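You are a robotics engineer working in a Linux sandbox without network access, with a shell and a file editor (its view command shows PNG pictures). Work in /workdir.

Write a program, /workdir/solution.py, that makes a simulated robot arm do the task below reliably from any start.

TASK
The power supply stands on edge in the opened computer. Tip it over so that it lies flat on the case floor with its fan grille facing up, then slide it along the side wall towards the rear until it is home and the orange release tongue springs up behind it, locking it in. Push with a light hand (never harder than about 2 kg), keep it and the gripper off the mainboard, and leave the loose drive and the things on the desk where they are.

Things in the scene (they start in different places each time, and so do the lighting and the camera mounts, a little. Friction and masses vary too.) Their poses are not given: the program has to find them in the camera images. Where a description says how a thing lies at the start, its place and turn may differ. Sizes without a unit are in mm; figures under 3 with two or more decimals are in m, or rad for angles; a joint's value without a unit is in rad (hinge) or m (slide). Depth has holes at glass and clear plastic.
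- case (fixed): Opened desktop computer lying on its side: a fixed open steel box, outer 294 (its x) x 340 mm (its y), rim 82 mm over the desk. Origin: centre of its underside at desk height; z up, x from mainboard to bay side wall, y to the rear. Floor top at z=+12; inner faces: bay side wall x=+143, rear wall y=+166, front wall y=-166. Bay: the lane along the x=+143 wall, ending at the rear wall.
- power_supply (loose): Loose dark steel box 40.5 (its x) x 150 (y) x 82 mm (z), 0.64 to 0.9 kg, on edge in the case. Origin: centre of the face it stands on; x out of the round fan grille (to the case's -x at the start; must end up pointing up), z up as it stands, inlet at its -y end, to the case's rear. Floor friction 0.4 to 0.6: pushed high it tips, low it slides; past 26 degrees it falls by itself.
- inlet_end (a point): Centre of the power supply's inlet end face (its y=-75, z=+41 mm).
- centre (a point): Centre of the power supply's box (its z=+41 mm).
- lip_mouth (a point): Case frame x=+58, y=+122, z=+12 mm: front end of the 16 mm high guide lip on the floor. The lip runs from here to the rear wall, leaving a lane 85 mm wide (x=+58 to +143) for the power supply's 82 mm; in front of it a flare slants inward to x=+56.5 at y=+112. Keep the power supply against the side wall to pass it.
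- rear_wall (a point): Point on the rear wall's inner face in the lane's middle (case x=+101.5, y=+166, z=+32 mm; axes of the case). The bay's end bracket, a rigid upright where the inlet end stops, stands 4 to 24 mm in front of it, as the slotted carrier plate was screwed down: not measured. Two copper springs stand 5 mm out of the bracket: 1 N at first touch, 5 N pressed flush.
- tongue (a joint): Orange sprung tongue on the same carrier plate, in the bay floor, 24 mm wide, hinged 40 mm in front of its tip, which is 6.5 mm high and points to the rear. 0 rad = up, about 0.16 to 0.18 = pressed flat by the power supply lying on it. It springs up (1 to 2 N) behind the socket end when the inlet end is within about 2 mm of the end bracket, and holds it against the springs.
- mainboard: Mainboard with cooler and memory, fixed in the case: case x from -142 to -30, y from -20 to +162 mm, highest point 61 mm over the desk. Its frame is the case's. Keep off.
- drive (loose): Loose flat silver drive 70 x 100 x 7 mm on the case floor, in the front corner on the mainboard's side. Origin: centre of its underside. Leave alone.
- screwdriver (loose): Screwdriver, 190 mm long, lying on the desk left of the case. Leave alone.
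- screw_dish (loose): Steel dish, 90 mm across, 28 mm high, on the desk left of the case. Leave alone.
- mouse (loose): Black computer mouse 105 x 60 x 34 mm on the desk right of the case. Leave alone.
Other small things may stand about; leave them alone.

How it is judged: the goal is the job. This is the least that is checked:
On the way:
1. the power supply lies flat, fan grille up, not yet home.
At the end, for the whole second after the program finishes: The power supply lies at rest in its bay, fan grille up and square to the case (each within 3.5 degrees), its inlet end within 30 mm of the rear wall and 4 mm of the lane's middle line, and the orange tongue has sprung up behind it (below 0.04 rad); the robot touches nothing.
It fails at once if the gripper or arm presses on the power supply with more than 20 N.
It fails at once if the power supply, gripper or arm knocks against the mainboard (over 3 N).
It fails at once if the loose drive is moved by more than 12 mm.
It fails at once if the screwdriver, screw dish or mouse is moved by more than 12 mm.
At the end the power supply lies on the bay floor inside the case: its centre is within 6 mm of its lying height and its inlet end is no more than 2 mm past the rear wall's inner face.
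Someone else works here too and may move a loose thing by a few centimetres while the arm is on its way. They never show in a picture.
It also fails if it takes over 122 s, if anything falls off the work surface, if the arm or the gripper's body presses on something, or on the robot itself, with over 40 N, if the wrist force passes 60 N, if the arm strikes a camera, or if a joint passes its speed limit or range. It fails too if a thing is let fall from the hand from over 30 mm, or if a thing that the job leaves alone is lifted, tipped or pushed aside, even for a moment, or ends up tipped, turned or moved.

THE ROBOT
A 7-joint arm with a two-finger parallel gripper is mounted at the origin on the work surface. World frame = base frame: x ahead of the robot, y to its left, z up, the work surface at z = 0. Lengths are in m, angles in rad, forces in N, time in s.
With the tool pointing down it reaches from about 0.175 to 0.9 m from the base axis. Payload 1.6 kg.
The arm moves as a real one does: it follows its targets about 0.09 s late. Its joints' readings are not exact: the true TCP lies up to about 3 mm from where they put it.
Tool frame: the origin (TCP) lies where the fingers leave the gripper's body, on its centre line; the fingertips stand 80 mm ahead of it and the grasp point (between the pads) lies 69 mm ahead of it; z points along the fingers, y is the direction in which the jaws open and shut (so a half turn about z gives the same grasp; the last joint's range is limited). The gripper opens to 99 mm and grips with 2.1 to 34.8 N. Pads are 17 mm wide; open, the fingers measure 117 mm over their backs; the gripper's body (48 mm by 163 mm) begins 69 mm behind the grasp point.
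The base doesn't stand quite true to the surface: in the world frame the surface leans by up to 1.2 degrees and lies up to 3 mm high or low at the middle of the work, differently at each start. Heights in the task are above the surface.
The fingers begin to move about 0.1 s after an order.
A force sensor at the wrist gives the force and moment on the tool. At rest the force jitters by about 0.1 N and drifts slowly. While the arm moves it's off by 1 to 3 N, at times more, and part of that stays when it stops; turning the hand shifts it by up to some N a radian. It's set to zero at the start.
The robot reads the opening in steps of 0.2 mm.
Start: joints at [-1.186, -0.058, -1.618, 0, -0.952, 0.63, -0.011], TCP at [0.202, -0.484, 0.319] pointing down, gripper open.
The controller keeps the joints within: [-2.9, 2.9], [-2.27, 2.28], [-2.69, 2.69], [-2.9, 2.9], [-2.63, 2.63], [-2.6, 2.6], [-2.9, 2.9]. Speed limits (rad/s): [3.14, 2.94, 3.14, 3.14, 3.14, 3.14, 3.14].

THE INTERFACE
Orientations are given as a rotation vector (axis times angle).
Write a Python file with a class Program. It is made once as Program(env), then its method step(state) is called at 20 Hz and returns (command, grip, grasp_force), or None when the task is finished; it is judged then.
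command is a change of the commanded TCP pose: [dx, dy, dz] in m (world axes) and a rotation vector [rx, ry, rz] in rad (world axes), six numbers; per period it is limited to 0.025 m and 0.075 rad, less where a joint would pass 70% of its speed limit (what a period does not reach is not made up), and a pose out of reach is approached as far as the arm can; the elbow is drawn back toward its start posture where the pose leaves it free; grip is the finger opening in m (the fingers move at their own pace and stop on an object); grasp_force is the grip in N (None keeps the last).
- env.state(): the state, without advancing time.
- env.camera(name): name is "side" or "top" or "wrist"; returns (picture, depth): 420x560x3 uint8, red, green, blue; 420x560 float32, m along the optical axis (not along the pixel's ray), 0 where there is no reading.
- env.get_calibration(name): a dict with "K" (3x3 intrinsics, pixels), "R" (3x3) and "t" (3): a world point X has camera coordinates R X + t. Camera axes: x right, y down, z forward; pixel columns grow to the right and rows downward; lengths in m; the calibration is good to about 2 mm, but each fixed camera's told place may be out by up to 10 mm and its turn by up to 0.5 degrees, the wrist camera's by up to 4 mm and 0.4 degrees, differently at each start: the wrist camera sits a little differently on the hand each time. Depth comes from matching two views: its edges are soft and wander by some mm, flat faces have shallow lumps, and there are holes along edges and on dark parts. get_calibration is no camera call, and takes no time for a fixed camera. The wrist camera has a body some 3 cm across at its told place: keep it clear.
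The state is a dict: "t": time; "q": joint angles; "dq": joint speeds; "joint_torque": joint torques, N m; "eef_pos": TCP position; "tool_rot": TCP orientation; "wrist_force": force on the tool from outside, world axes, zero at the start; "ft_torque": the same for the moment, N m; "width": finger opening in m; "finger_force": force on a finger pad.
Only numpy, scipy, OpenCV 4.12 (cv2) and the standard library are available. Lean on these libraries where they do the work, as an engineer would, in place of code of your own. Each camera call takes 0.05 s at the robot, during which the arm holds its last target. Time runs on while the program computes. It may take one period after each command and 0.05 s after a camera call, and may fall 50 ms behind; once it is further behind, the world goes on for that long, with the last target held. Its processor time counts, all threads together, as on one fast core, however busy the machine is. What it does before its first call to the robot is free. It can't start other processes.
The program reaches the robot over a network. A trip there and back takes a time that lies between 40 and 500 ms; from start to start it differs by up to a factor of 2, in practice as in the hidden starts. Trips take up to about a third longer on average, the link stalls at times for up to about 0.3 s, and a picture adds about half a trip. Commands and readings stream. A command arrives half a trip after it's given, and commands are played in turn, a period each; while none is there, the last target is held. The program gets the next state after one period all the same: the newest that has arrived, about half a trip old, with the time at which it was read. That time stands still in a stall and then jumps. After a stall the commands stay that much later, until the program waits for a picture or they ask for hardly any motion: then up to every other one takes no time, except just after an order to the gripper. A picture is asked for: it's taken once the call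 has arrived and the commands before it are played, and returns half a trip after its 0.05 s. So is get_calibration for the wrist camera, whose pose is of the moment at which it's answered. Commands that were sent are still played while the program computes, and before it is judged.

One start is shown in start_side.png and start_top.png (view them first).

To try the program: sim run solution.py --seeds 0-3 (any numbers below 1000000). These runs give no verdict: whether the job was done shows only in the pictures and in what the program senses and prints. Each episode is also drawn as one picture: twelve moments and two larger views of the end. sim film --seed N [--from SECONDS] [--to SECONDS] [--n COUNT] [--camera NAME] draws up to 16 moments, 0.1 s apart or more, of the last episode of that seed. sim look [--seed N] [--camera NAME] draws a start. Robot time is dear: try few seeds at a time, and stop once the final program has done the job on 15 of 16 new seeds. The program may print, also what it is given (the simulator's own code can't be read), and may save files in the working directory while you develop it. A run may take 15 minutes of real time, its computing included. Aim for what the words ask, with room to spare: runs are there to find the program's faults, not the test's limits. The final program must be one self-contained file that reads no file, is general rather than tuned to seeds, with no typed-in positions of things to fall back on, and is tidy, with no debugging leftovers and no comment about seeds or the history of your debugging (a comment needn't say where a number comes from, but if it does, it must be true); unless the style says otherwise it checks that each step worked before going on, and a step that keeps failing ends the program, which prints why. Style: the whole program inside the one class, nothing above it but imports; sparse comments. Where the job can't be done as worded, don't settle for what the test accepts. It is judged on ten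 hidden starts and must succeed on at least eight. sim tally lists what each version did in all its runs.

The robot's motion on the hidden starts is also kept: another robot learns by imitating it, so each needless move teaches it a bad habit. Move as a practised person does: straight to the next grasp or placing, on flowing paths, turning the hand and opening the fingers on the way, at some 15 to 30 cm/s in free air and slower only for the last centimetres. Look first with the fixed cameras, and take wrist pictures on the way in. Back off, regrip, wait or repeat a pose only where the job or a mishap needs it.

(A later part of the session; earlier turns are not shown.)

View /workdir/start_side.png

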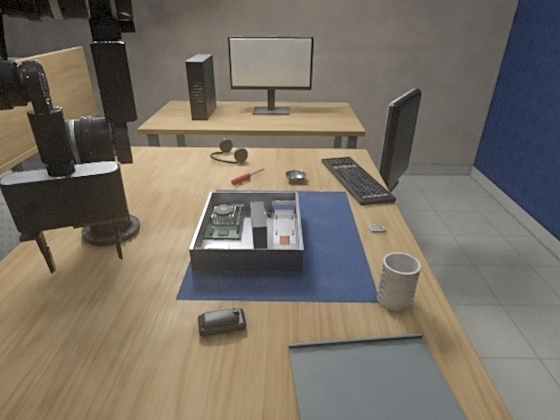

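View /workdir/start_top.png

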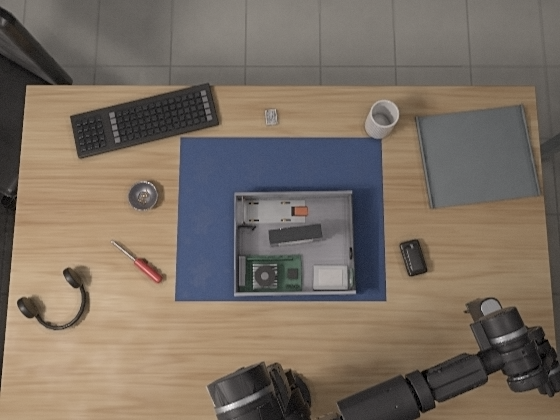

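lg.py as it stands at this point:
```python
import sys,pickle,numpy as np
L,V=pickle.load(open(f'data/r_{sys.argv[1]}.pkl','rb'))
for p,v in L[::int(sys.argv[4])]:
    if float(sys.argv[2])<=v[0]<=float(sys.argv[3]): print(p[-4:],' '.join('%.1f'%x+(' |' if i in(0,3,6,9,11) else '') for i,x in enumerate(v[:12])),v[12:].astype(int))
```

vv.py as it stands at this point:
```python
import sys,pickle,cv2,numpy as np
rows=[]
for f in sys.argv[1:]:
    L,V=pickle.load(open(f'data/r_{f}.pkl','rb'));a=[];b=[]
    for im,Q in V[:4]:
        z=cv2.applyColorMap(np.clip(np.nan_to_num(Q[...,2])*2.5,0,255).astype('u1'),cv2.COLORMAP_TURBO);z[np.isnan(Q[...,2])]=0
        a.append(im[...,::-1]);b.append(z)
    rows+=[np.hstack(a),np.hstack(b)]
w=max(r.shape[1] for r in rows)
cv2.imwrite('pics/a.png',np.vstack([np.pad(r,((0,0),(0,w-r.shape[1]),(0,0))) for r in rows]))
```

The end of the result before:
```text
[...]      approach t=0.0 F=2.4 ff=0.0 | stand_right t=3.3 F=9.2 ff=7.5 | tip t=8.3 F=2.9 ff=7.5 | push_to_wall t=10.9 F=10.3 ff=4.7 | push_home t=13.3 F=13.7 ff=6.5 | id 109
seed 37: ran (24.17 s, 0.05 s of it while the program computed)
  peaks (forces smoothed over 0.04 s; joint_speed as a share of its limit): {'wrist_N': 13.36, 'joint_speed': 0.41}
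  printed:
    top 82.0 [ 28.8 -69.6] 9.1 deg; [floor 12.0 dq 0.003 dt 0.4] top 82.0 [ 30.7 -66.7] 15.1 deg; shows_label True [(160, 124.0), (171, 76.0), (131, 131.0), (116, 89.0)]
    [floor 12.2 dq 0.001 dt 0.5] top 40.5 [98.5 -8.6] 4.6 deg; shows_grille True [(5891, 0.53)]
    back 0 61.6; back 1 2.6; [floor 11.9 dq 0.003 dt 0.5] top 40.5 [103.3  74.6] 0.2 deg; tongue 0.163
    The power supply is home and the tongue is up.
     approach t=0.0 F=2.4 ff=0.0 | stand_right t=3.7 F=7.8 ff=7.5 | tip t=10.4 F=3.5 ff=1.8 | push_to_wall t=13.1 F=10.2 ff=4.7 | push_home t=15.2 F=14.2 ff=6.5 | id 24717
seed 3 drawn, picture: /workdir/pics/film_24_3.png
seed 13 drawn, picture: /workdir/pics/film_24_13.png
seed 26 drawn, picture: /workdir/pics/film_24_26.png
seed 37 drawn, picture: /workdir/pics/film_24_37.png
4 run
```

```bash
cd /workdir; python3 vv.py 10841 24717; python3 lg.py 10841 5.6 13.4 2; python3 lg.py 10841 20.5 22.5 2;python3 lg.py 24717 9.6 13.2 2
```

View /workdir/pics/a.png

```text
ight 5.6 | 27.4 -2.5 68.0 | 27.6 -2.7 89.8 | 0.1 0.5 0.3 | 62.3 0.0 | [-9 -8  7]
ight 5.7 | 27.4 -2.5 68.0 | 27.7 -2.8 85.4 | -0.5 0.4 -0.2 | 62.1 0.0 | [-2 -4  5]
ight 5.8 | 27.4 -2.5 68.0 | 27.6 -2.8 76.5 | 0.4 -0.2 -0.8 | 62.1 0.0 | [-4 -9 -1]
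ight 5.9 | 27.4 -2.5 68.0 | 27.0 -2.9 68.6 | -0.3 0.2 0.0 | 62.1 0.0 | [-3 -4  4]
ight 6.0 | 27.4 -2.5 68.0 | 27.3 -2.9 68.3 | 0.1 0.6 0.3 | 62.1 0.0 | [ -3 -19   5]
ight 6.1 | 27.4 -2.5 68.0 | 27.4 -2.9 68.4 | 0.1 0.3 0.1 | 61.6 0.0 | [ -7 -11   0]
ight 6.2 | 27.4 -2.5 68.0 | 27.5 -2.9 68.5 | -0.1 0.3 0.1 | 58.7 0.0 | [ 0 -5  2]
ight 6.3 | 27.4 -2.5 68.0 | 27.7 -2.9 68.6 | -0.0 0.3 0.0 | 52.6 0.0 | [ -6 -15   3]
ight 6.4 | 27.4 -2.5 68.0 | 27.8 -2.9 68.7 | 0.0 0.1 0.1 | 45.4 0.0 | [-10  -8   0]
ight 6.5 | 27.4 -2.5 68.1 | 27.9 -2.9 68.7 | 0.1 0.6 -0.0 | 40.5 7.5 | [62 21 25]
ight 6.6 | 27.4 -2.5 69.7 | 27.9 -2.9 68.7 | 0.6 0.7 -0.1 | 40.5 7.5 | [ 61 -26  29]
ight 6.7 | 27.4 -2.5 74.1 | 27.9 -2.9 68.7 | 0.4 0.6 -0.5 | 40.5 7.5 | [ 51 -51  37]
ight 6.8 | 27.4 -2.5 80.0 | 27.9 -2.9 68.7 | 0.7 0.6 -0.4 | 40.5 7.5 | [ 56 -70  28]
ight 6.8 | 27.9 -3.3 85.6 | 27.9 -2.9 68.7 | 0.6 0.7 -0.3 | 40.5 7.5 | [ 54 -69  35]
ight 7.0 | 30.6 -7.5 89.0 | 27.9 -2.9 68.7 | 0.6 0.8 0.3 | 40.5 7.5 | [ 68 -97  26]
ight 7.1 | 36.0 -16.0 90.0 | 27.9 -2.9 68.7 | 1.2 0.8 -0.8 | 40.5 7.5 | [  54 -206   31]
ight 7.2 | 41.6 -24.7 90.0 | 27.2 -2.9 68.7 | 0.6 0.2 -6.0 | 40.5 7.5 | [ -21 -134    6]
ight 7.3 | 44.5 -29.2 90.0 | 24.9 -2.9 70.8 | -0.5 0.3 -7.2 | 40.5 7.5 | [-2 66  3]
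ight 7.4 | 45.0 -30.0 90.0 | 26.3 -2.9 78.0 | 0.4 -0.4 -6.2 | 40.5 7.5 | [  9 -20  -3]
ight 7.5 | 45.0 -30.0 90.0 | 28.1 -3.2 86.0 | -0.0 0.5 -5.6 | 40.5 7.5 | [66 13  2]
ight 7.6 | 45.0 -30.0 90.0 | 31.0 -6.8 90.8 | -0.3 0.4 -5.5 | 40.5 7.5 | [90 12  5]
ight 7.7 | 45.0 -30.0 90.0 | 36.4 -15.8 92.2 | 0.4 0.3 -6.3 | 40.5 7.5 | [ 8 10  9]
ight 7.8 | 45.0 -30.0 90.0 | 41.9 -24.9 91.3 | 0.5 0.0 -5.8 | 40.5 7.5 | [-87 -67  -3]
ight 7.9 | 45.0 -30.0 90.0 | 44.6 -29.9 90.2 | 0.8 -0.2 -6.4 | 40.5 7.5 | [-84 -63  -7]
ight 8.0 | 45.0 -30.0 90.0 | 44.9 -30.8 90.0 | 0.3 -0.6 -6.3 | 40.5 7.5 | [-24 -12   0]
ight 8.1 | 45.0 -30.0 90.0 | 44.9 -30.8 90.2 | -0.3 -0.1 -6.3 | 40.5 7.5 | [-9 -7 11]
ight 8.2 | 45.0 -30.0 90.0 | 44.9 -30.8 90.3 | 0.3 0.6 -6.7 | 40.5 7.5 | [ -2 -19   9]
ight 8.3 | 45.0 -30.0 90.0 | 44.9 -30.8 90.4 | -0.5 0.5 -6.8 | 40.5 7.5 | [  0 -12   0]
ight 8.4 | 45.0 -30.0 90.0 | 44.9 -30.8 90.4 | -0.2 0.6 -6.7 | 40.5 7.5 | [  3 -12   1]
ight 8.5 | 45.0 -30.0 90.0 | 44.9 -30.8 90.4 | -0.1 -0.0 -6.6 | 40.5 7.5 | [ -2 -13   4]
ight 8.6 | 45.0 -30.0 90.0 | 44.9 -30.8 90.4 | 0.1 0.2 -6.8 | 40.5 7.5 | [ 7 -3 -4]
ight 8.7 | 45.0 -30.0 90.0 | 44.9 -30.8 90.4 | 1.0 0.4 -6.1 | 40.5 7.5 | [  3 -15  -8]
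ight 8.7 | 45.0 -30.0 90.0 | 44.9 -30.8 90.4 | 0.3 -0.3 -5.7 | 40.5 7.5 | [  5 -19  -4]
ight 8.8 | 45.0 -30.0 90.0 | 44.9 -30.8 90.4 | -0.0 0.1 -6.6 | 40.5 7.5 | [ 4 -8  2]
ight 9.0 | 44.4 -29.1 90.0 | 44.9 -30.8 90.4 | -0.5 -0.9 -6.4 | 40.5 7.5 | [  5 -12  -1]
ight 9.1 | 42.1 -25.5 90.0 | 44.9 -30.8 90.4 | 0.8 0.0 -6.1 | 40.5 7.5 | [  4 -15  -1]
ight 9.2 | 38.1 -19.6 90.0 | 44.9 -30.8 90.4 | -0.0 0.1 -6.3 | 40.5 7.5 | [  2  -8 -12]
ight 9.3 | 34.3 -13.8 89.3 | 44.9 -30.8 90.4 | 0.2 -0.2 -6.8 | 40.5 7.5 | [  3  -5 -14]
ight 9.4 | 32.2 -10.6 86.3 | 44.9 -30.8 90.4 | 0.2 -0.4 -6.5 | 40.5 7.5 | [  9 -12  -5]
ight 9.5 | 31.7 -10.0 80.9 | 44.9 -30.8 90.4 | 0.8 -0.1 -5.7 | 40.5 7.5 | [ 11 -11 -17]
ight 9.6 | 31.8 -10.0 75.3 | 45.0 -30.6 90.6 | 0.5 -0.3 -6.0 | 40.5 7.5 | [-42 -39 -15]
ight 9.7 | 31.8 -10.0 71.3 | 43.6 -28.1 90.7 | 0.9 -0.9 -6.0 | 40.5 7.5 | [-49 -65 -17]
ight 9.8 | 31.8 -10.0 69.1 | 39.8 -22.7 90.5 | 0.8 0.2 -5.0 | 40.5 7.5 | [-18 -16 -17]
ight 9.9 | 31.8 -10.0 68.0 | 36.9 -18.5 90.5 | 0.5 -0.2 -5.6 | 40.5 7.5 | [ 19  23 -10]
ight 9.9 | 31.8 -10.0 67.7 | 34.0 -13.8 89.8 | 0.4 0.2 -5.6 | 40.5 7.5 | [ 71  22 -16]
ight 10.1 | 31.8 -10.0 67.7 | 32.4 -11.2 83.9 | 0.5 0.3 -5.4 | 40.5 7.5 | [ 34   9 -22]
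ight 10.2 | 31.7 -10.0 67.8 | 32.3 -11.2 77.2 | 1.0 0.2 -6.4 | 40.5 7.5 | [ -5 -27 -20]
ight 10.3 | 31.7 -10.0 67.9 | 31.6 -11.0 72.7 | 0.4 -0.2 -6.7 | 40.5 7.5 | [ 11   1 -24]
ight 10.4 | 31.7 -10.0 68.0 | 31.3 -10.9 69.5 | 0.7 -0.3 -6.4 | 40.5 7.5 | [ 14   4 -21]
ight 10.5 | 31.7 -10.0 68.0 | 31.5 -10.9 68.7 | -0.6 -1.0 -0.6 | 40.5 7.5 | [-71 320  -4]
ight 10.6 | 31.7 -10.0 68.0 | 31.5 -10.9 68.7 | -2.1 -2.2 0.4 | 40.5 7.5 | [-289  574  -30]
tip 10.7 | 31.7 -10.0 69.5 | 31.7 -10.8 68.7 | -2.0 -1.7 0.5 | 40.5 7.5 | [-244  577  -13]
tip 10.8 | 31.7 -10.0 77.0 | 32.8 -10.5 68.9 | 0.2 -0.0 -0.3 | 43.2 0.0 | [ -7  30 -19]
tip 10.9 | 31.7 -10.0 90.5 | 33.7 -10.2 69.0 | 0.6 0.0 -0.1 | 48.4 0.0 | [  4 -11 -19]
tip 10.9 | 29.9 -10.0 104.0 | 33.7 -10.1 69.0 | 0.8 0.0 -0.0 | 50.6 0.0 | [  3  -2 -24]
tip 11.0 | 21.5 -10.0 112.1 | 33.6 -10.1 69.0 | 0.8 -0.1 0.1 | 52.2 0.0 | [  2 -11 -20]
tip 11.2 | 5.4 -10.0 113.8 | 32.6 -10.1 69.1 | 0.9 -0.2 -0.3 | 52.4 0.0 | [ -7 -13 -24]
tip 11.2 | -11.8 -10.0 111.6 | 31.8 -10.1 69.6 | 1.0 0.1 -0.3 | 52.4 0.0 | [ -7 -16 -31]
tip 11.3 | -20.8 -10.0 104.7 | 30.6 -10.1 75.4 | 0.7 0.0 -0.6 | 52.4 0.0 | [  0  15 -25]
tip 11.5 | -21.4 -10.0 93.8 | 31.7 -10.0 100.0 | 0.8 0.3 -0.5 | 52.4 0.0 | [ -9 -30 -15]
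tip 11.6 | -19.6 -10.0 83.4 | 27.8 -10.0 111.8 | 1.8 -0.0 0.6 | 52.4 0.0 | [ -6 -82 -22]
tip 11.6 | -16.2 -10.0 78.0 | 25.3 -9.9 113.6 | 1.6 -0.3 0.1 | 52.0 0.0 | [  6 -62 -15]
tip 11.8 | -11.7 -10.0 77.5 | -1.7 -9.8 115.5 | 0.6 0.3 0.2 | 44.5 0.0 | [ -3 -12 -26]
tip 11.9 | -7.1 -10.0 79.0 | -16.0 -9.7 112.2 | 0.3 -0.1 0.0 | 36.7 0.0 | [  3  50 -20]
tip 12.0 | -2.6 -10.0 81.2 | -20.5 -9.7 107.8 | 0.4 -0.4 0.3 | 32.8 0.0 | [ -3  54 -29]
tip 12.1 | 2.0 -10.0 83.1 | -20.1 -9.9 96.6 | 0.5 -0.5 0.1 | 30.4 0.0 | [ -2  -3 -14]
tip 12.1 | 6.7 -10.0 84.8 | -19.7 -9.9 93.1 | 0.5 -0.4 -0.0 | 30.1 0.0 | [  0 -11 -16]
tip 12.2 | 11.5 -10.0 86.2 | -18.8 -10.1 80.5 | 1.0 -0.0 -0.0 | 29.9 0.0 | [  0 -10 -19]
tip 12.3 | 16.4 -10.0 87.2 | -13.5 -10.2 74.9 | 0.6 0.1 -0.8 | 29.9 0.0 | [ -1  -7 -18]
tip 12.4 | 21.3 -10.0 88.0 | -9.4 -10.3 77.3 | -0.7 0.2 -0.4 | 29.9 0.5 | [  3 198 -17]
tip 12.5 | 26.3 -10.0 88.4 | -4.2 -10.4 80.7 | -0.3 0.0 -0.5 | 29.9 0.5 | [ 11 218 -16]
tip 12.7 | 31.0 -10.0 88.5 | 3.5 -10.6 84.5 | -0.1 0.4 -0.3 | 29.9 0.4 | [ 69 177 -12]
tip 12.8 | 33.9 -10.0 88.5 | 8.3 -10.6 86.1 | -0.2 1.0 0.3 | 29.9 0.5 | [124 157   0]
tip 12.9 | 34.8 -10.0 88.4 | 13.2 -10.7 87.3 | 0.0 0.4 0.7 | 29.9 0.4 | [ 93 109  -6]
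tip 13.0 | 34.8 -10.0 88.4 | 19.4 -10.8 88.3 | 0.7 0.2 0.4 | 29.9 0.2 | [26 42 -5]
tip 13.1 | 34.8 -10.0 88.4 | 24.3 -10.7 88.8 | 0.8 -0.7 0.2 | 29.9 0.0 | [ -1  -5 -22]
tip 13.2 | 34.8 -10.0 88.4 | 29.0 -10.6 88.9 | 0.6 -0.4 0.2 | 29.9 0.0 | [ -3  -6 -21]
tip 13.3 | 34.8 -10.0 88.4 | 31.6 -10.6 88.8 | 0.7 -0.1 0.4 | 29.9 0.0 | [  1 -23 -21]
home 20.5 | 93.4 -27.9 35.1 | 93.0 -38.3 34.9 | -0.9 -4.3 0.6 | 43.6 2.1 | [-686  245   35]
home 20.6 | 93.4 -26.4 35.0 | 93.0 -36.2 35.0 | -1.5 -4.4 -0.1 | 43.9 2.0 | [-698  281   36]
home 20.7 | 93.4 -24.9 35.0 | 92.9 -34.6 35.0 | -1.4 -4.8 0.1 | 43.9 2.1 | [-726  326   50]
home 20.8 | 93.4 -23.4 34.9 | 92.9 -33.0 35.1 | -1.9 -4.7 -0.2 | 43.9 2.2 | [-770  397   58]
home 20.9 | 93.3 -21.9 34.9 | 92.9 -31.9 35.2 | -1.8 -4.6 0.0 | 43.9 2.2 | [-774  430   60]
home 21.0 | 93.3 -20.4 34.9 | 92.9 -30.4 35.2 | -2.1 -5.1 -0.1 | 43.9 2.2 | [-778  436   68]
home 21.1 | 93.3 -18.9 34.8 | 92.9 -29.5 35.2 | -2.0 -4.8 -0.0 | 43.9 2.2 | [-786  436   63]
home 21.1 | 93.2 -17.4 34.8 | 92.9 -29.2 35.2 | -2.3 -4.9 0.3 | 43.9 2.3 | [-788  441   66]
home 21.2 | 93.2 -15.9 34.7 | 92.9 -27.7 35.2 | -1.9 -4.7 0.1 | 43.9 2.3 | [-797  436   66]
home 21.4 | 93.2 -14.4 34.7 | 92.8 -25.0 35.1 | -2.3 -5.2 0.7 | 43.9 2.3 | [-801  444   63]
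home 21.5 | 93.1 -12.9 34.7 | 92.8 -23.1 35.1 | -2.3 -4.5 -0.0 | 43.9 2.0 | [-697  457   64]
home 21.5 | 93.1 -11.4 34.6 | 92.8 -23.0 35.1 | -2.2 -4.5 -0.3 | 43.9 2.0 | [-701  459   73]
home 21.5 | 93.0 -9.9 34.6 | 92.8 -23.0 35.1 | -2.2 -4.5 -0.3 | 43.9 2.0 | [-701  459   73]
home 21.8 | 93.0 -8.4 34.6 | 92.8 -19.2 35.0 | -2.8 -10.3 0.5 | 43.9 5.2 | [-1764   521    78]
home 21.9 | 92.9 -7.0 34.5 | 92.8 -19.2 35.1 | -2.8 -11.3 0.3 | 43.9 5.5 | [-1926   526    81]
home 22.0 | 92.8 -6.2 34.5 | 92.8 -19.2 35.1 | -2.8 -11.5 0.8 | 43.9 5.5 | [-1922   534    87]
home 22.1 | 92.8 -6.0 34.5 | 92.7 -18.8 35.1 | -2.6 -13.8 0.7 | 43.2 6.5 | [-2273   537    75]
home 22.2 | 92.8 -6.4 34.5 | 92.7 -17.4 35.1 | -2.5 -13.5 0.8 | 40.3 6.5 | [-2263   526    70]
home 22.3 | 92.7 -8.5 34.5 | 92.7 -15.9 35.1 | -2.7 -13.3 1.1 | 37.4 6.5 | [-2258   534    76]
home 22.4 | 92.7 -13.4 34.4 | 92.7 -14.4 35.1 | -2.8 -13.1 1.2 | 34.4 6.5 | [-2258   525    66]
ight 9.6 | 31.7 -10.0 68.5 | 33.1 -11.1 88.0 | 0.5 -0.7 -7.5 | 40.5 7.5 | [101   3  15]
ight 9.7 | 31.8 -10.0 67.8 | 32.2 -9.7 84.1 | 0.3 0.2 -6.6 | 40.5 7.5 | [60 21 29]
ight 9.8 | 31.8 -10.0 67.7 | 31.9 -9.6 76.4 | 0.6 -0.8 -7.6 | 40.5 7.5 | [ 40 -18   7]
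ight 9.9 | 31.8 -10.0 67.7 | 31.4 -9.7 73.1 | 0.9 -0.4 -7.5 | 40.5 7.5 | [12  3 12]
ight 10.0 | 31.8 -10.0 67.8 | 31.2 -10.2 69.0 | -2.4 0.1 5.7 | 40.5 7.5 | [154 471  24]
ight 10.1 | 31.8 -10.0 68.0 | 31.3 -10.2 69.0 | -2.7 0.4 2.3 | 40.5 7.5 | [160 671  52]
ight 10.2 | 31.7 -10.0 68.0 | 31.3 -10.2 69.0 | -3.8 0.7 4.4 | 40.5 7.5 | [209 925  73]
ight 10.3 | 31.8 -10.0 68.0 | 31.3 -10.2 69.0 | -4.4 0.7 5.6 | 40.5 7.5 | [ 238 1038   82]
tip 10.4 | 31.7 -10.0 68.3 | 32.0 -10.2 69.0 | -2.5 -0.4 2.3 | 41.6 1.8 | [-20 663  20]
tip 10.5 | 31.7 -10.0 72.3 | 33.5 -10.1 69.1 | 1.7 -0.1 0.0 | 44.8 0.2 | [ 0 -1 21]
tip 10.6 | 31.8 -10.0 83.3 | 34.2 -10.1 69.1 | 0.8 -0.4 0.0 | 50.2 0.0 | [  4 -12  12]
tip 10.7 | 31.3 -10.0 97.6 | 33.8 -10.2 69.1 | 0.9 -0.6 -0.0 | 52.4 0.0 | [ 7 -9  6]
tip 10.8 | 26.8 -10.0 108.9 | 33.0 -10.3 68.9 | 0.8 -0.7 -0.2 | 52.4 0.0 | [ -4 -13  11]
tip 10.9 | 14.2 -10.0 113.5 | 31.2 -10.6 69.9 | 0.7 -0.3 -1.2 | 52.4 0.0 | [ 12 -15   9]
tip 11.0 | -3.7 -10.0 113.1 | 30.3 -10.9 78.8 | 0.4 -0.3 -1.5 | 52.4 0.0 | [ 8 -5  7]
tip 11.1 | -17.6 -10.0 108.8 | 31.3 -11.1 91.7 | 1.1 -0.3 0.5 | 52.4 0.0 | [  5 -22   4]
tip 11.2 | -21.7 -10.0 99.6 | 30.1 -10.8 108.7 | 1.4 0.1 0.2 | 52.4 0.0 | [  8 -53   4]
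tip 11.3 | -20.6 -10.0 88.2 | 19.9 -10.7 115.4 | 2.2 0.1 0.3 | 51.1 0.0 | [ 19 -57   9]
tip 11.4 | -18.1 -10.0 80.0 | 6.8 -10.7 115.8 | 0.6 -0.4 0.6 | 47.7 0.0 | [  8 -20  13]
tip 11.5 | -14.0 -10.0 77.3 | -9.8 -10.8 114.0 | -0.2 -0.7 0.9 | 40.7 0.0 | [10 54  9]
tip 11.6 | -9.3 -10.0 78.1 | -20.5 -10.6 106.4 | -0.6 -0.7 0.2 | 32.2 0.0 | [ 7 45  6]
tip 11.7 | -4.8 -10.0 80.1 | -19.7 -10.2 94.1 | 0.7 0.5 0.2 | 30.4 0.0 | [ 11 -15   8]
tip 11.8 | -0.3 -10.0 82.2 | -19.2 -10.0 82.9 | 0.6 -0.4 -0.0 | 30.1 0.0 | [10 -6  7]
tip 11.9 | 4.4 -10.0 84.0 | -17.9 -10.2 75.6 | 0.8 -0.2 -0.5 | 29.9 0.0 | [11 14 10]
tip 12.0 | 9.1 -10.0 85.5 | -11.2 -10.3 76.2 | -0.4 -0.2 -1.1 | 29.9 1.5 | [ 37 427   9]
tip 12.1 | 13.9 -10.0 86.7 | -7.1 -10.4 79.0 | -0.6 -0.2 -0.3 | 29.9 0.6 | [  7 215   5]
tip 12.2 | 18.9 -10.0 87.6 | -1.1 -10.4 82.5 | -0.5 -0.6 -0.5 | 29.9 0.6 | [ 27 228   2]
tip 12.3 | 23.8 -10.0 88.2 | 3.5 -10.4 84.5 | -0.9 -0.4 -0.6 | 29.9 0.5 | [ 50 192  23]
tip 12.4 | 28.8 -10.0 88.4 | 8.7 -10.3 86.2 | -0.8 0.3 0.9 | 29.9 0.6 | [121 169  20]
tip 12.5 | 32.7 -10.0 88.5 | 12.8 -10.3 87.2 | 0.0 0.2 0.6 | 29.9 0.5 | [ 71 107  19]
tip 12.6 | 34.6 -10.0 88.4 | 18.6 -10.4 88.2 | 0.1 -0.1 0.3 | 29.9 0.2 | [21 20 16]
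tip 12.7 | 34.8 -10.0 88.4 | 21.8 -10.4 88.5 | 0.3 -0.2 -0.5 | 29.9 0.0 | [11 -8  6]
tip 12.8 | 34.8 -10.0 88.4 | 25.8 -10.5 88.8 | 0.4 -0.6 0.1 | 29.9 0.0 | [12 -9  7]
tip 12.9 | 34.8 -10.0 88.4 | 31.8 -10.5 88.8 | 0.6 -0.2 -0.5 | 29.9 0.0 | [  4 -21   8]
tip 13.0 | 34.8 -10.0 88.4 | 34.1 -10.5 88.5 | 0.7 -0.3 0.2 | 29.9 0.0 | [  7 -24   2]
wall 13.1 | 34.7 -9.9 88.2 | 34.8 -10.5 88.4 | 0.5 -0.5 -0.1 | 29.9 0.0 | [  8 -15  10]
```

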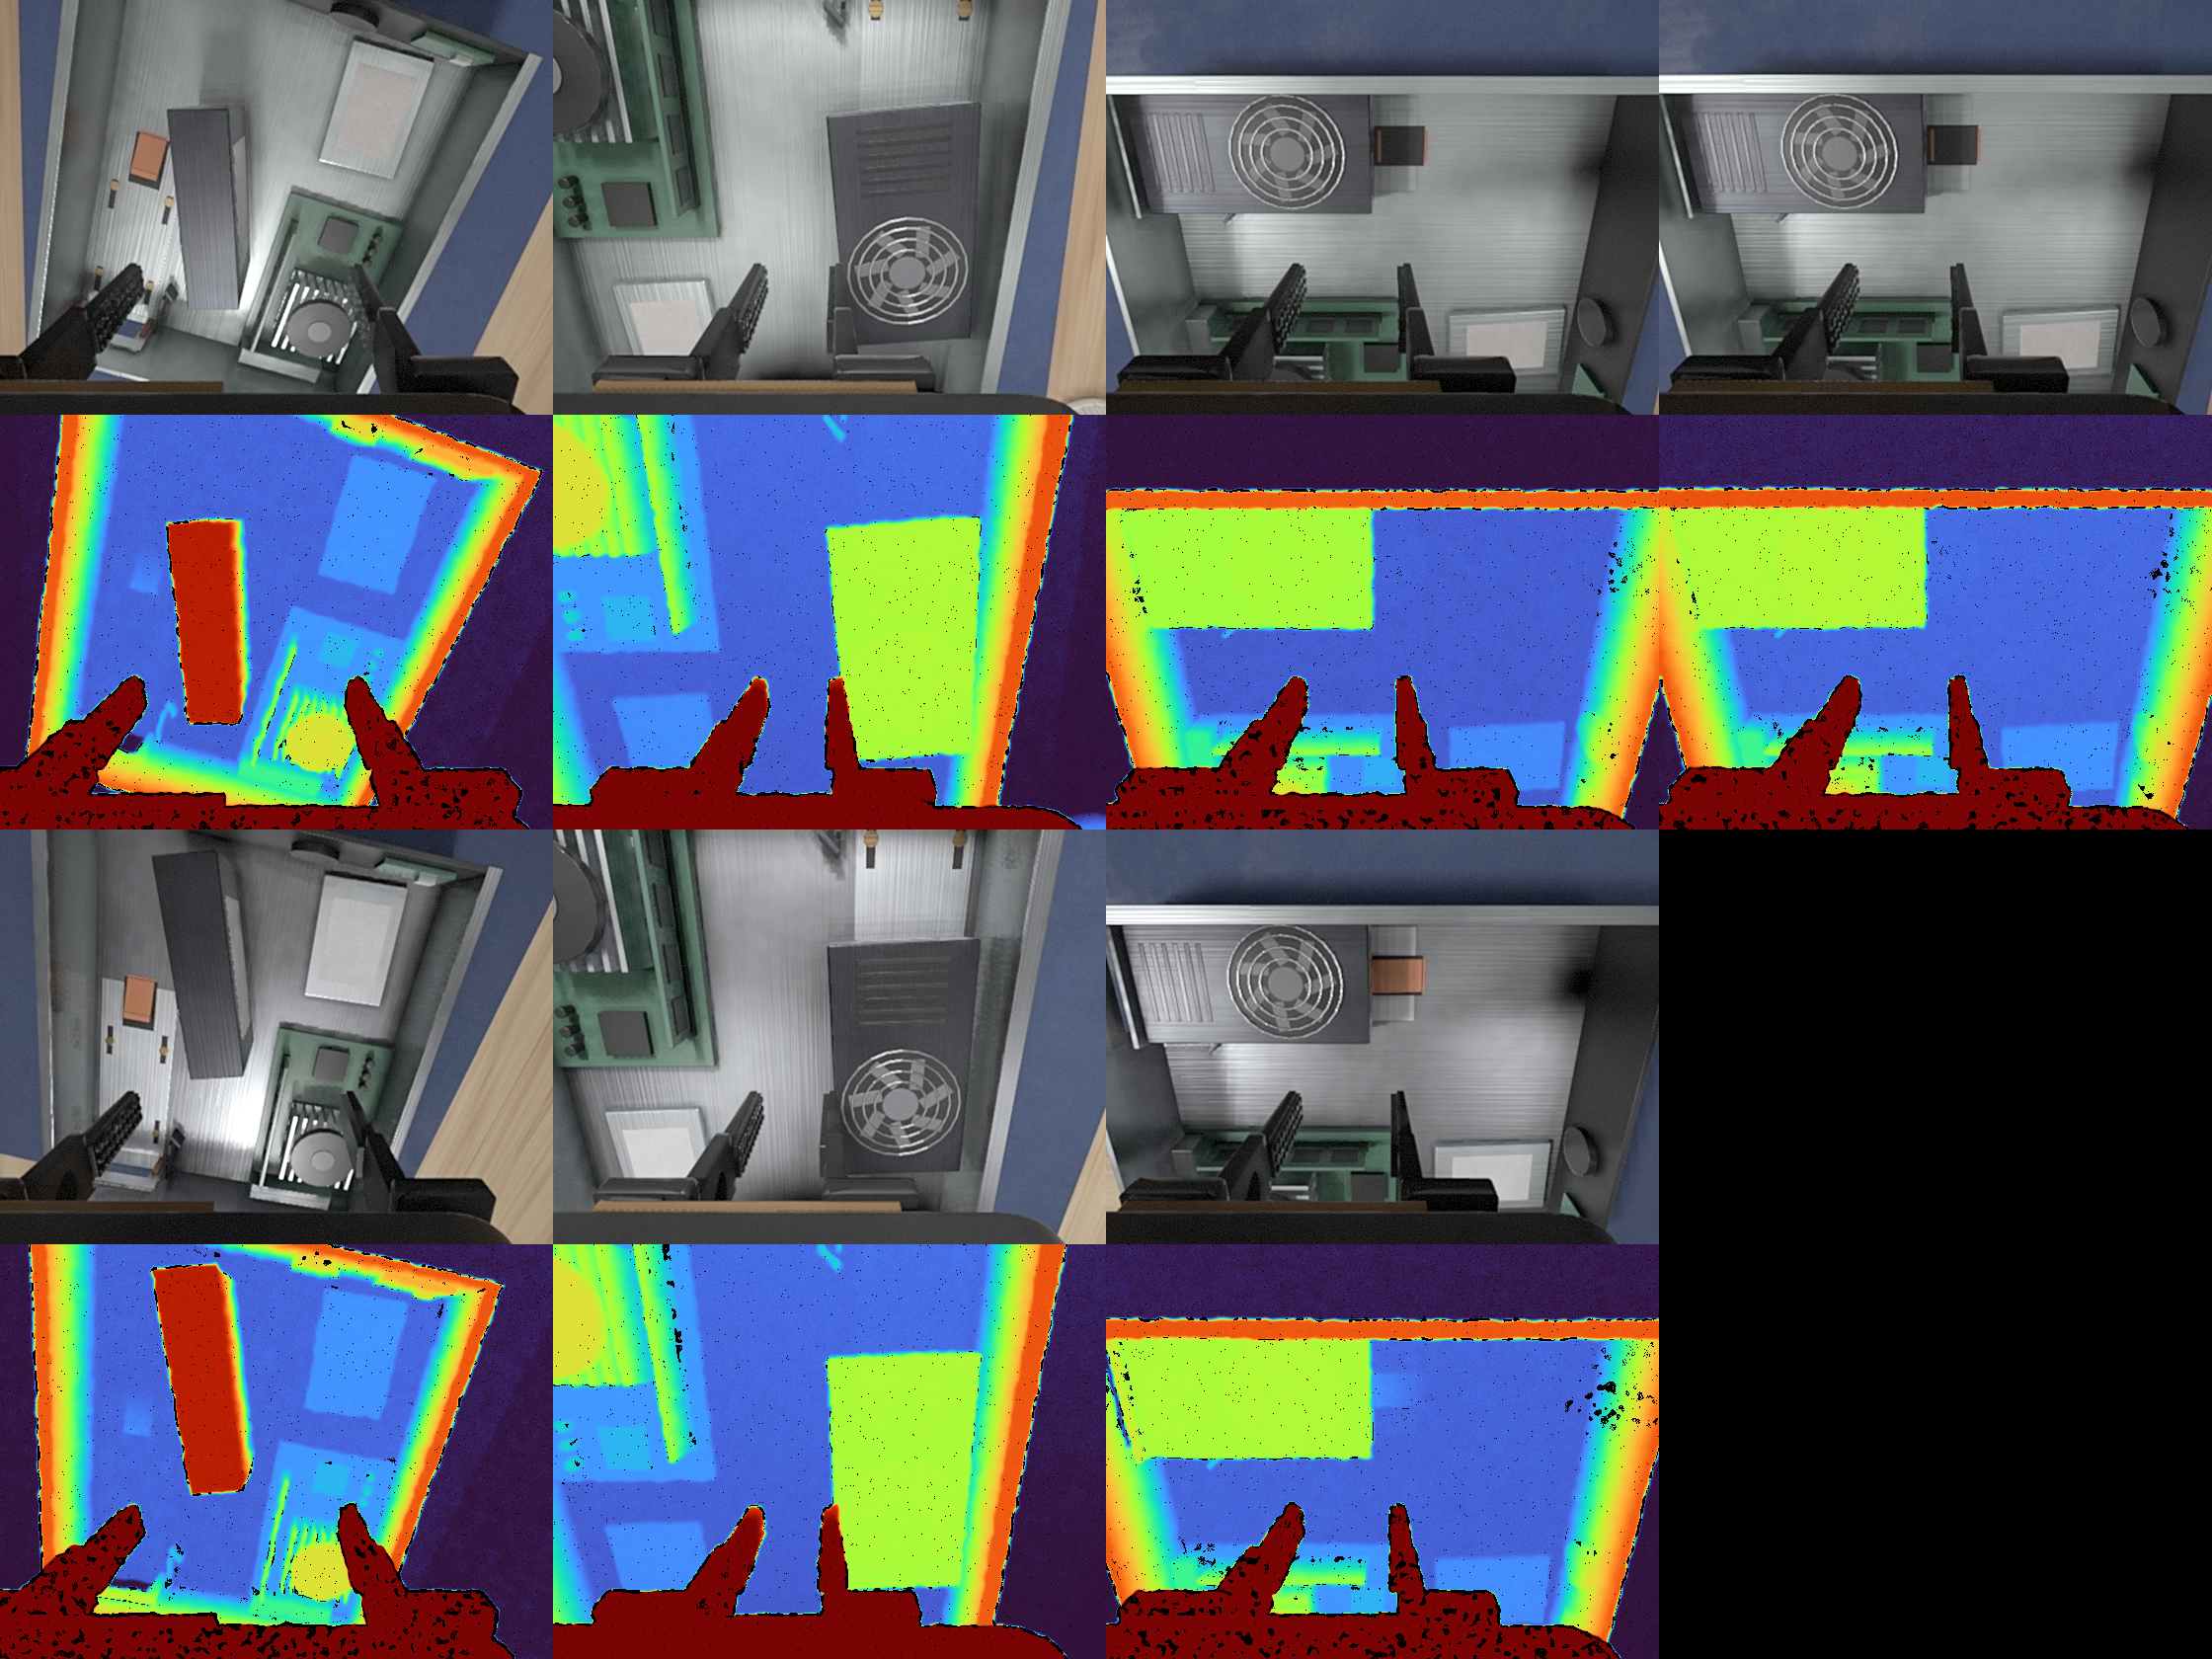

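```bash
cd /workdir; cat > ortho.py <<'E'
import sys,pickle,cv2,numpy as np
def proj(P):
    v,u=np.indices(P.shape[:2]);m=~np.isnan(P[...,0]);X=np.c_[P[m][::200].astype(float),np.ones(m.sum())[::200]];u=u[m][::200,None];v=v[m][::200,None]
    A=np.vstack([np.c_[X,0*X,-u*X],np.c_[0*X,X,-v*X]]);return np.linalg.svd(A,full_matrices=False)[2][-1].reshape(3,4)
def ortho(view,z):
    M=proj(view[1]);y,x=np.meshgrid(np.arange(-50,175,.25),np.arange(50,150,.25));p=np.dstack([x,y,0*x+z,0*x+1])@M.T
    o=cv2.remap(view[0][...,::-1],np.float32(p[...,0]/p[...,2]),np.float32(p[...,1]/p[...,2]),cv2.INTER_CUBIC);o=(255*(o/255)**.7).astype('u1')
    for k in range(-50,175,10): o[:14,(k+50)*4]=(0,255,255);o[150:160,(k+50)*4]=(0,255,255);cv2.putText(o,str(k),((k+50)*4-8,28),0,.4,(0,255,255))
    return o
rows=[]
for f in sys.argv[1:]:
    L,V=pickle.load(open(f'data/r_{f}.pkl','rb'));rows.append(np.hstack([ortho(V[0],15),ortho(V[2],52.5)]))
    a=np.array([v for p,v in L if p=='push_home']);b=a[:,5]+a[:,10]/2+7;i=np.argmax((a[:,11]>6.2)&(b>-20));print(f,' '.join('%.1f:%.1f'%(b[k],2*a[k,11]) for k in range(i-24,i+3)))
cv2.imwrite('pics/a.png',np.vstack(rows))
E
python3 ortho.py 10841 24717 17344 109; sim film --seed 13 --from 10.4 --to 13.6 --n 12 --camera wrist
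```

View /workdir/pics/a.png

```text
10841 -3.4:4.5 -2.9:4.4 -2.2:4.5 -1.5:4.5 -0.7:4.5 -0.6:4.5 -0.6:4.5 -0.2:4.5 0.5:4.5 1.3:4.5 3.2:4.6 4.0:4.6 5.0:3.9 5.8:4.0 5.9:4.0 5.9:4.0 5.9:4.0 5.9:4.0 9.3:7.7 9.7:10.3 9.7:10.7 9.7:11.0 9.7:10.9 9.7:11.0 9.8:12.5 9.8:13.0 9.8:13.0
24717 -20.6:4.4 -20.6:4.4 -13.4:4.0 -12.5:4.1 -10.6:3.9 -8.4:3.5 -7.3:3.4 -6.5:3.2 -5.8:3.2 -5.1:3.1 -4.6:2.7 -3.8:2.8 -3.5:2.7 -2.7:2.8 -2.0:4.1 -1.7:4.6 -1.1:5.0 0.2:6.2 0.7:6.4 1.4:6.8 1.8:8.2 1.8:8.2 2.1:8.7 2.6:12.0 2.5:13.0 2.6:13.0 2.6:13.0
17344 7.8:12.9 7.6:3.1 7.6:1.0 6.7:0.0 4.2:0.0 0.7:0.0 -1.3:0.0 -2.4:0.0 -2.6:0.0 -2.1:0.0 -2.1:0.0 -1.9:0.0 0.0:0.0 3.4:0.0 16.2:0.0 22.8:0.0 27.0:0.0 15.6:9.2 15.0:9.3 14.3:9.3 13.3:9.3 12.5:9.3 12.3:9.3 12.3:9.3 12.6:13.6 12.7:13.4 13.0:13.4
109 -20.0:4.9 -14.5:4.7 -13.1:4.8 -11.4:4.6 -9.7:4.6 -8.2:4.6 -7.4:4.6 -6.6:4.7 -5.8:4.8 -4.8:4.8 -4.1:4.9 -3.4:4.9 -2.3:4.5 -1.5:4.6 -0.9:4.6 -0.2:6.2 0.4:6.9 1.0:7.4 1.4:7.8 1.9:8.2 2.4:8.7 2.9:9.6 3.4:10.0 4.0:10.5 4.3:13.1 4.2:13.0 4.3:13.0
picture: /workdir/pics/part_0_13.png
```

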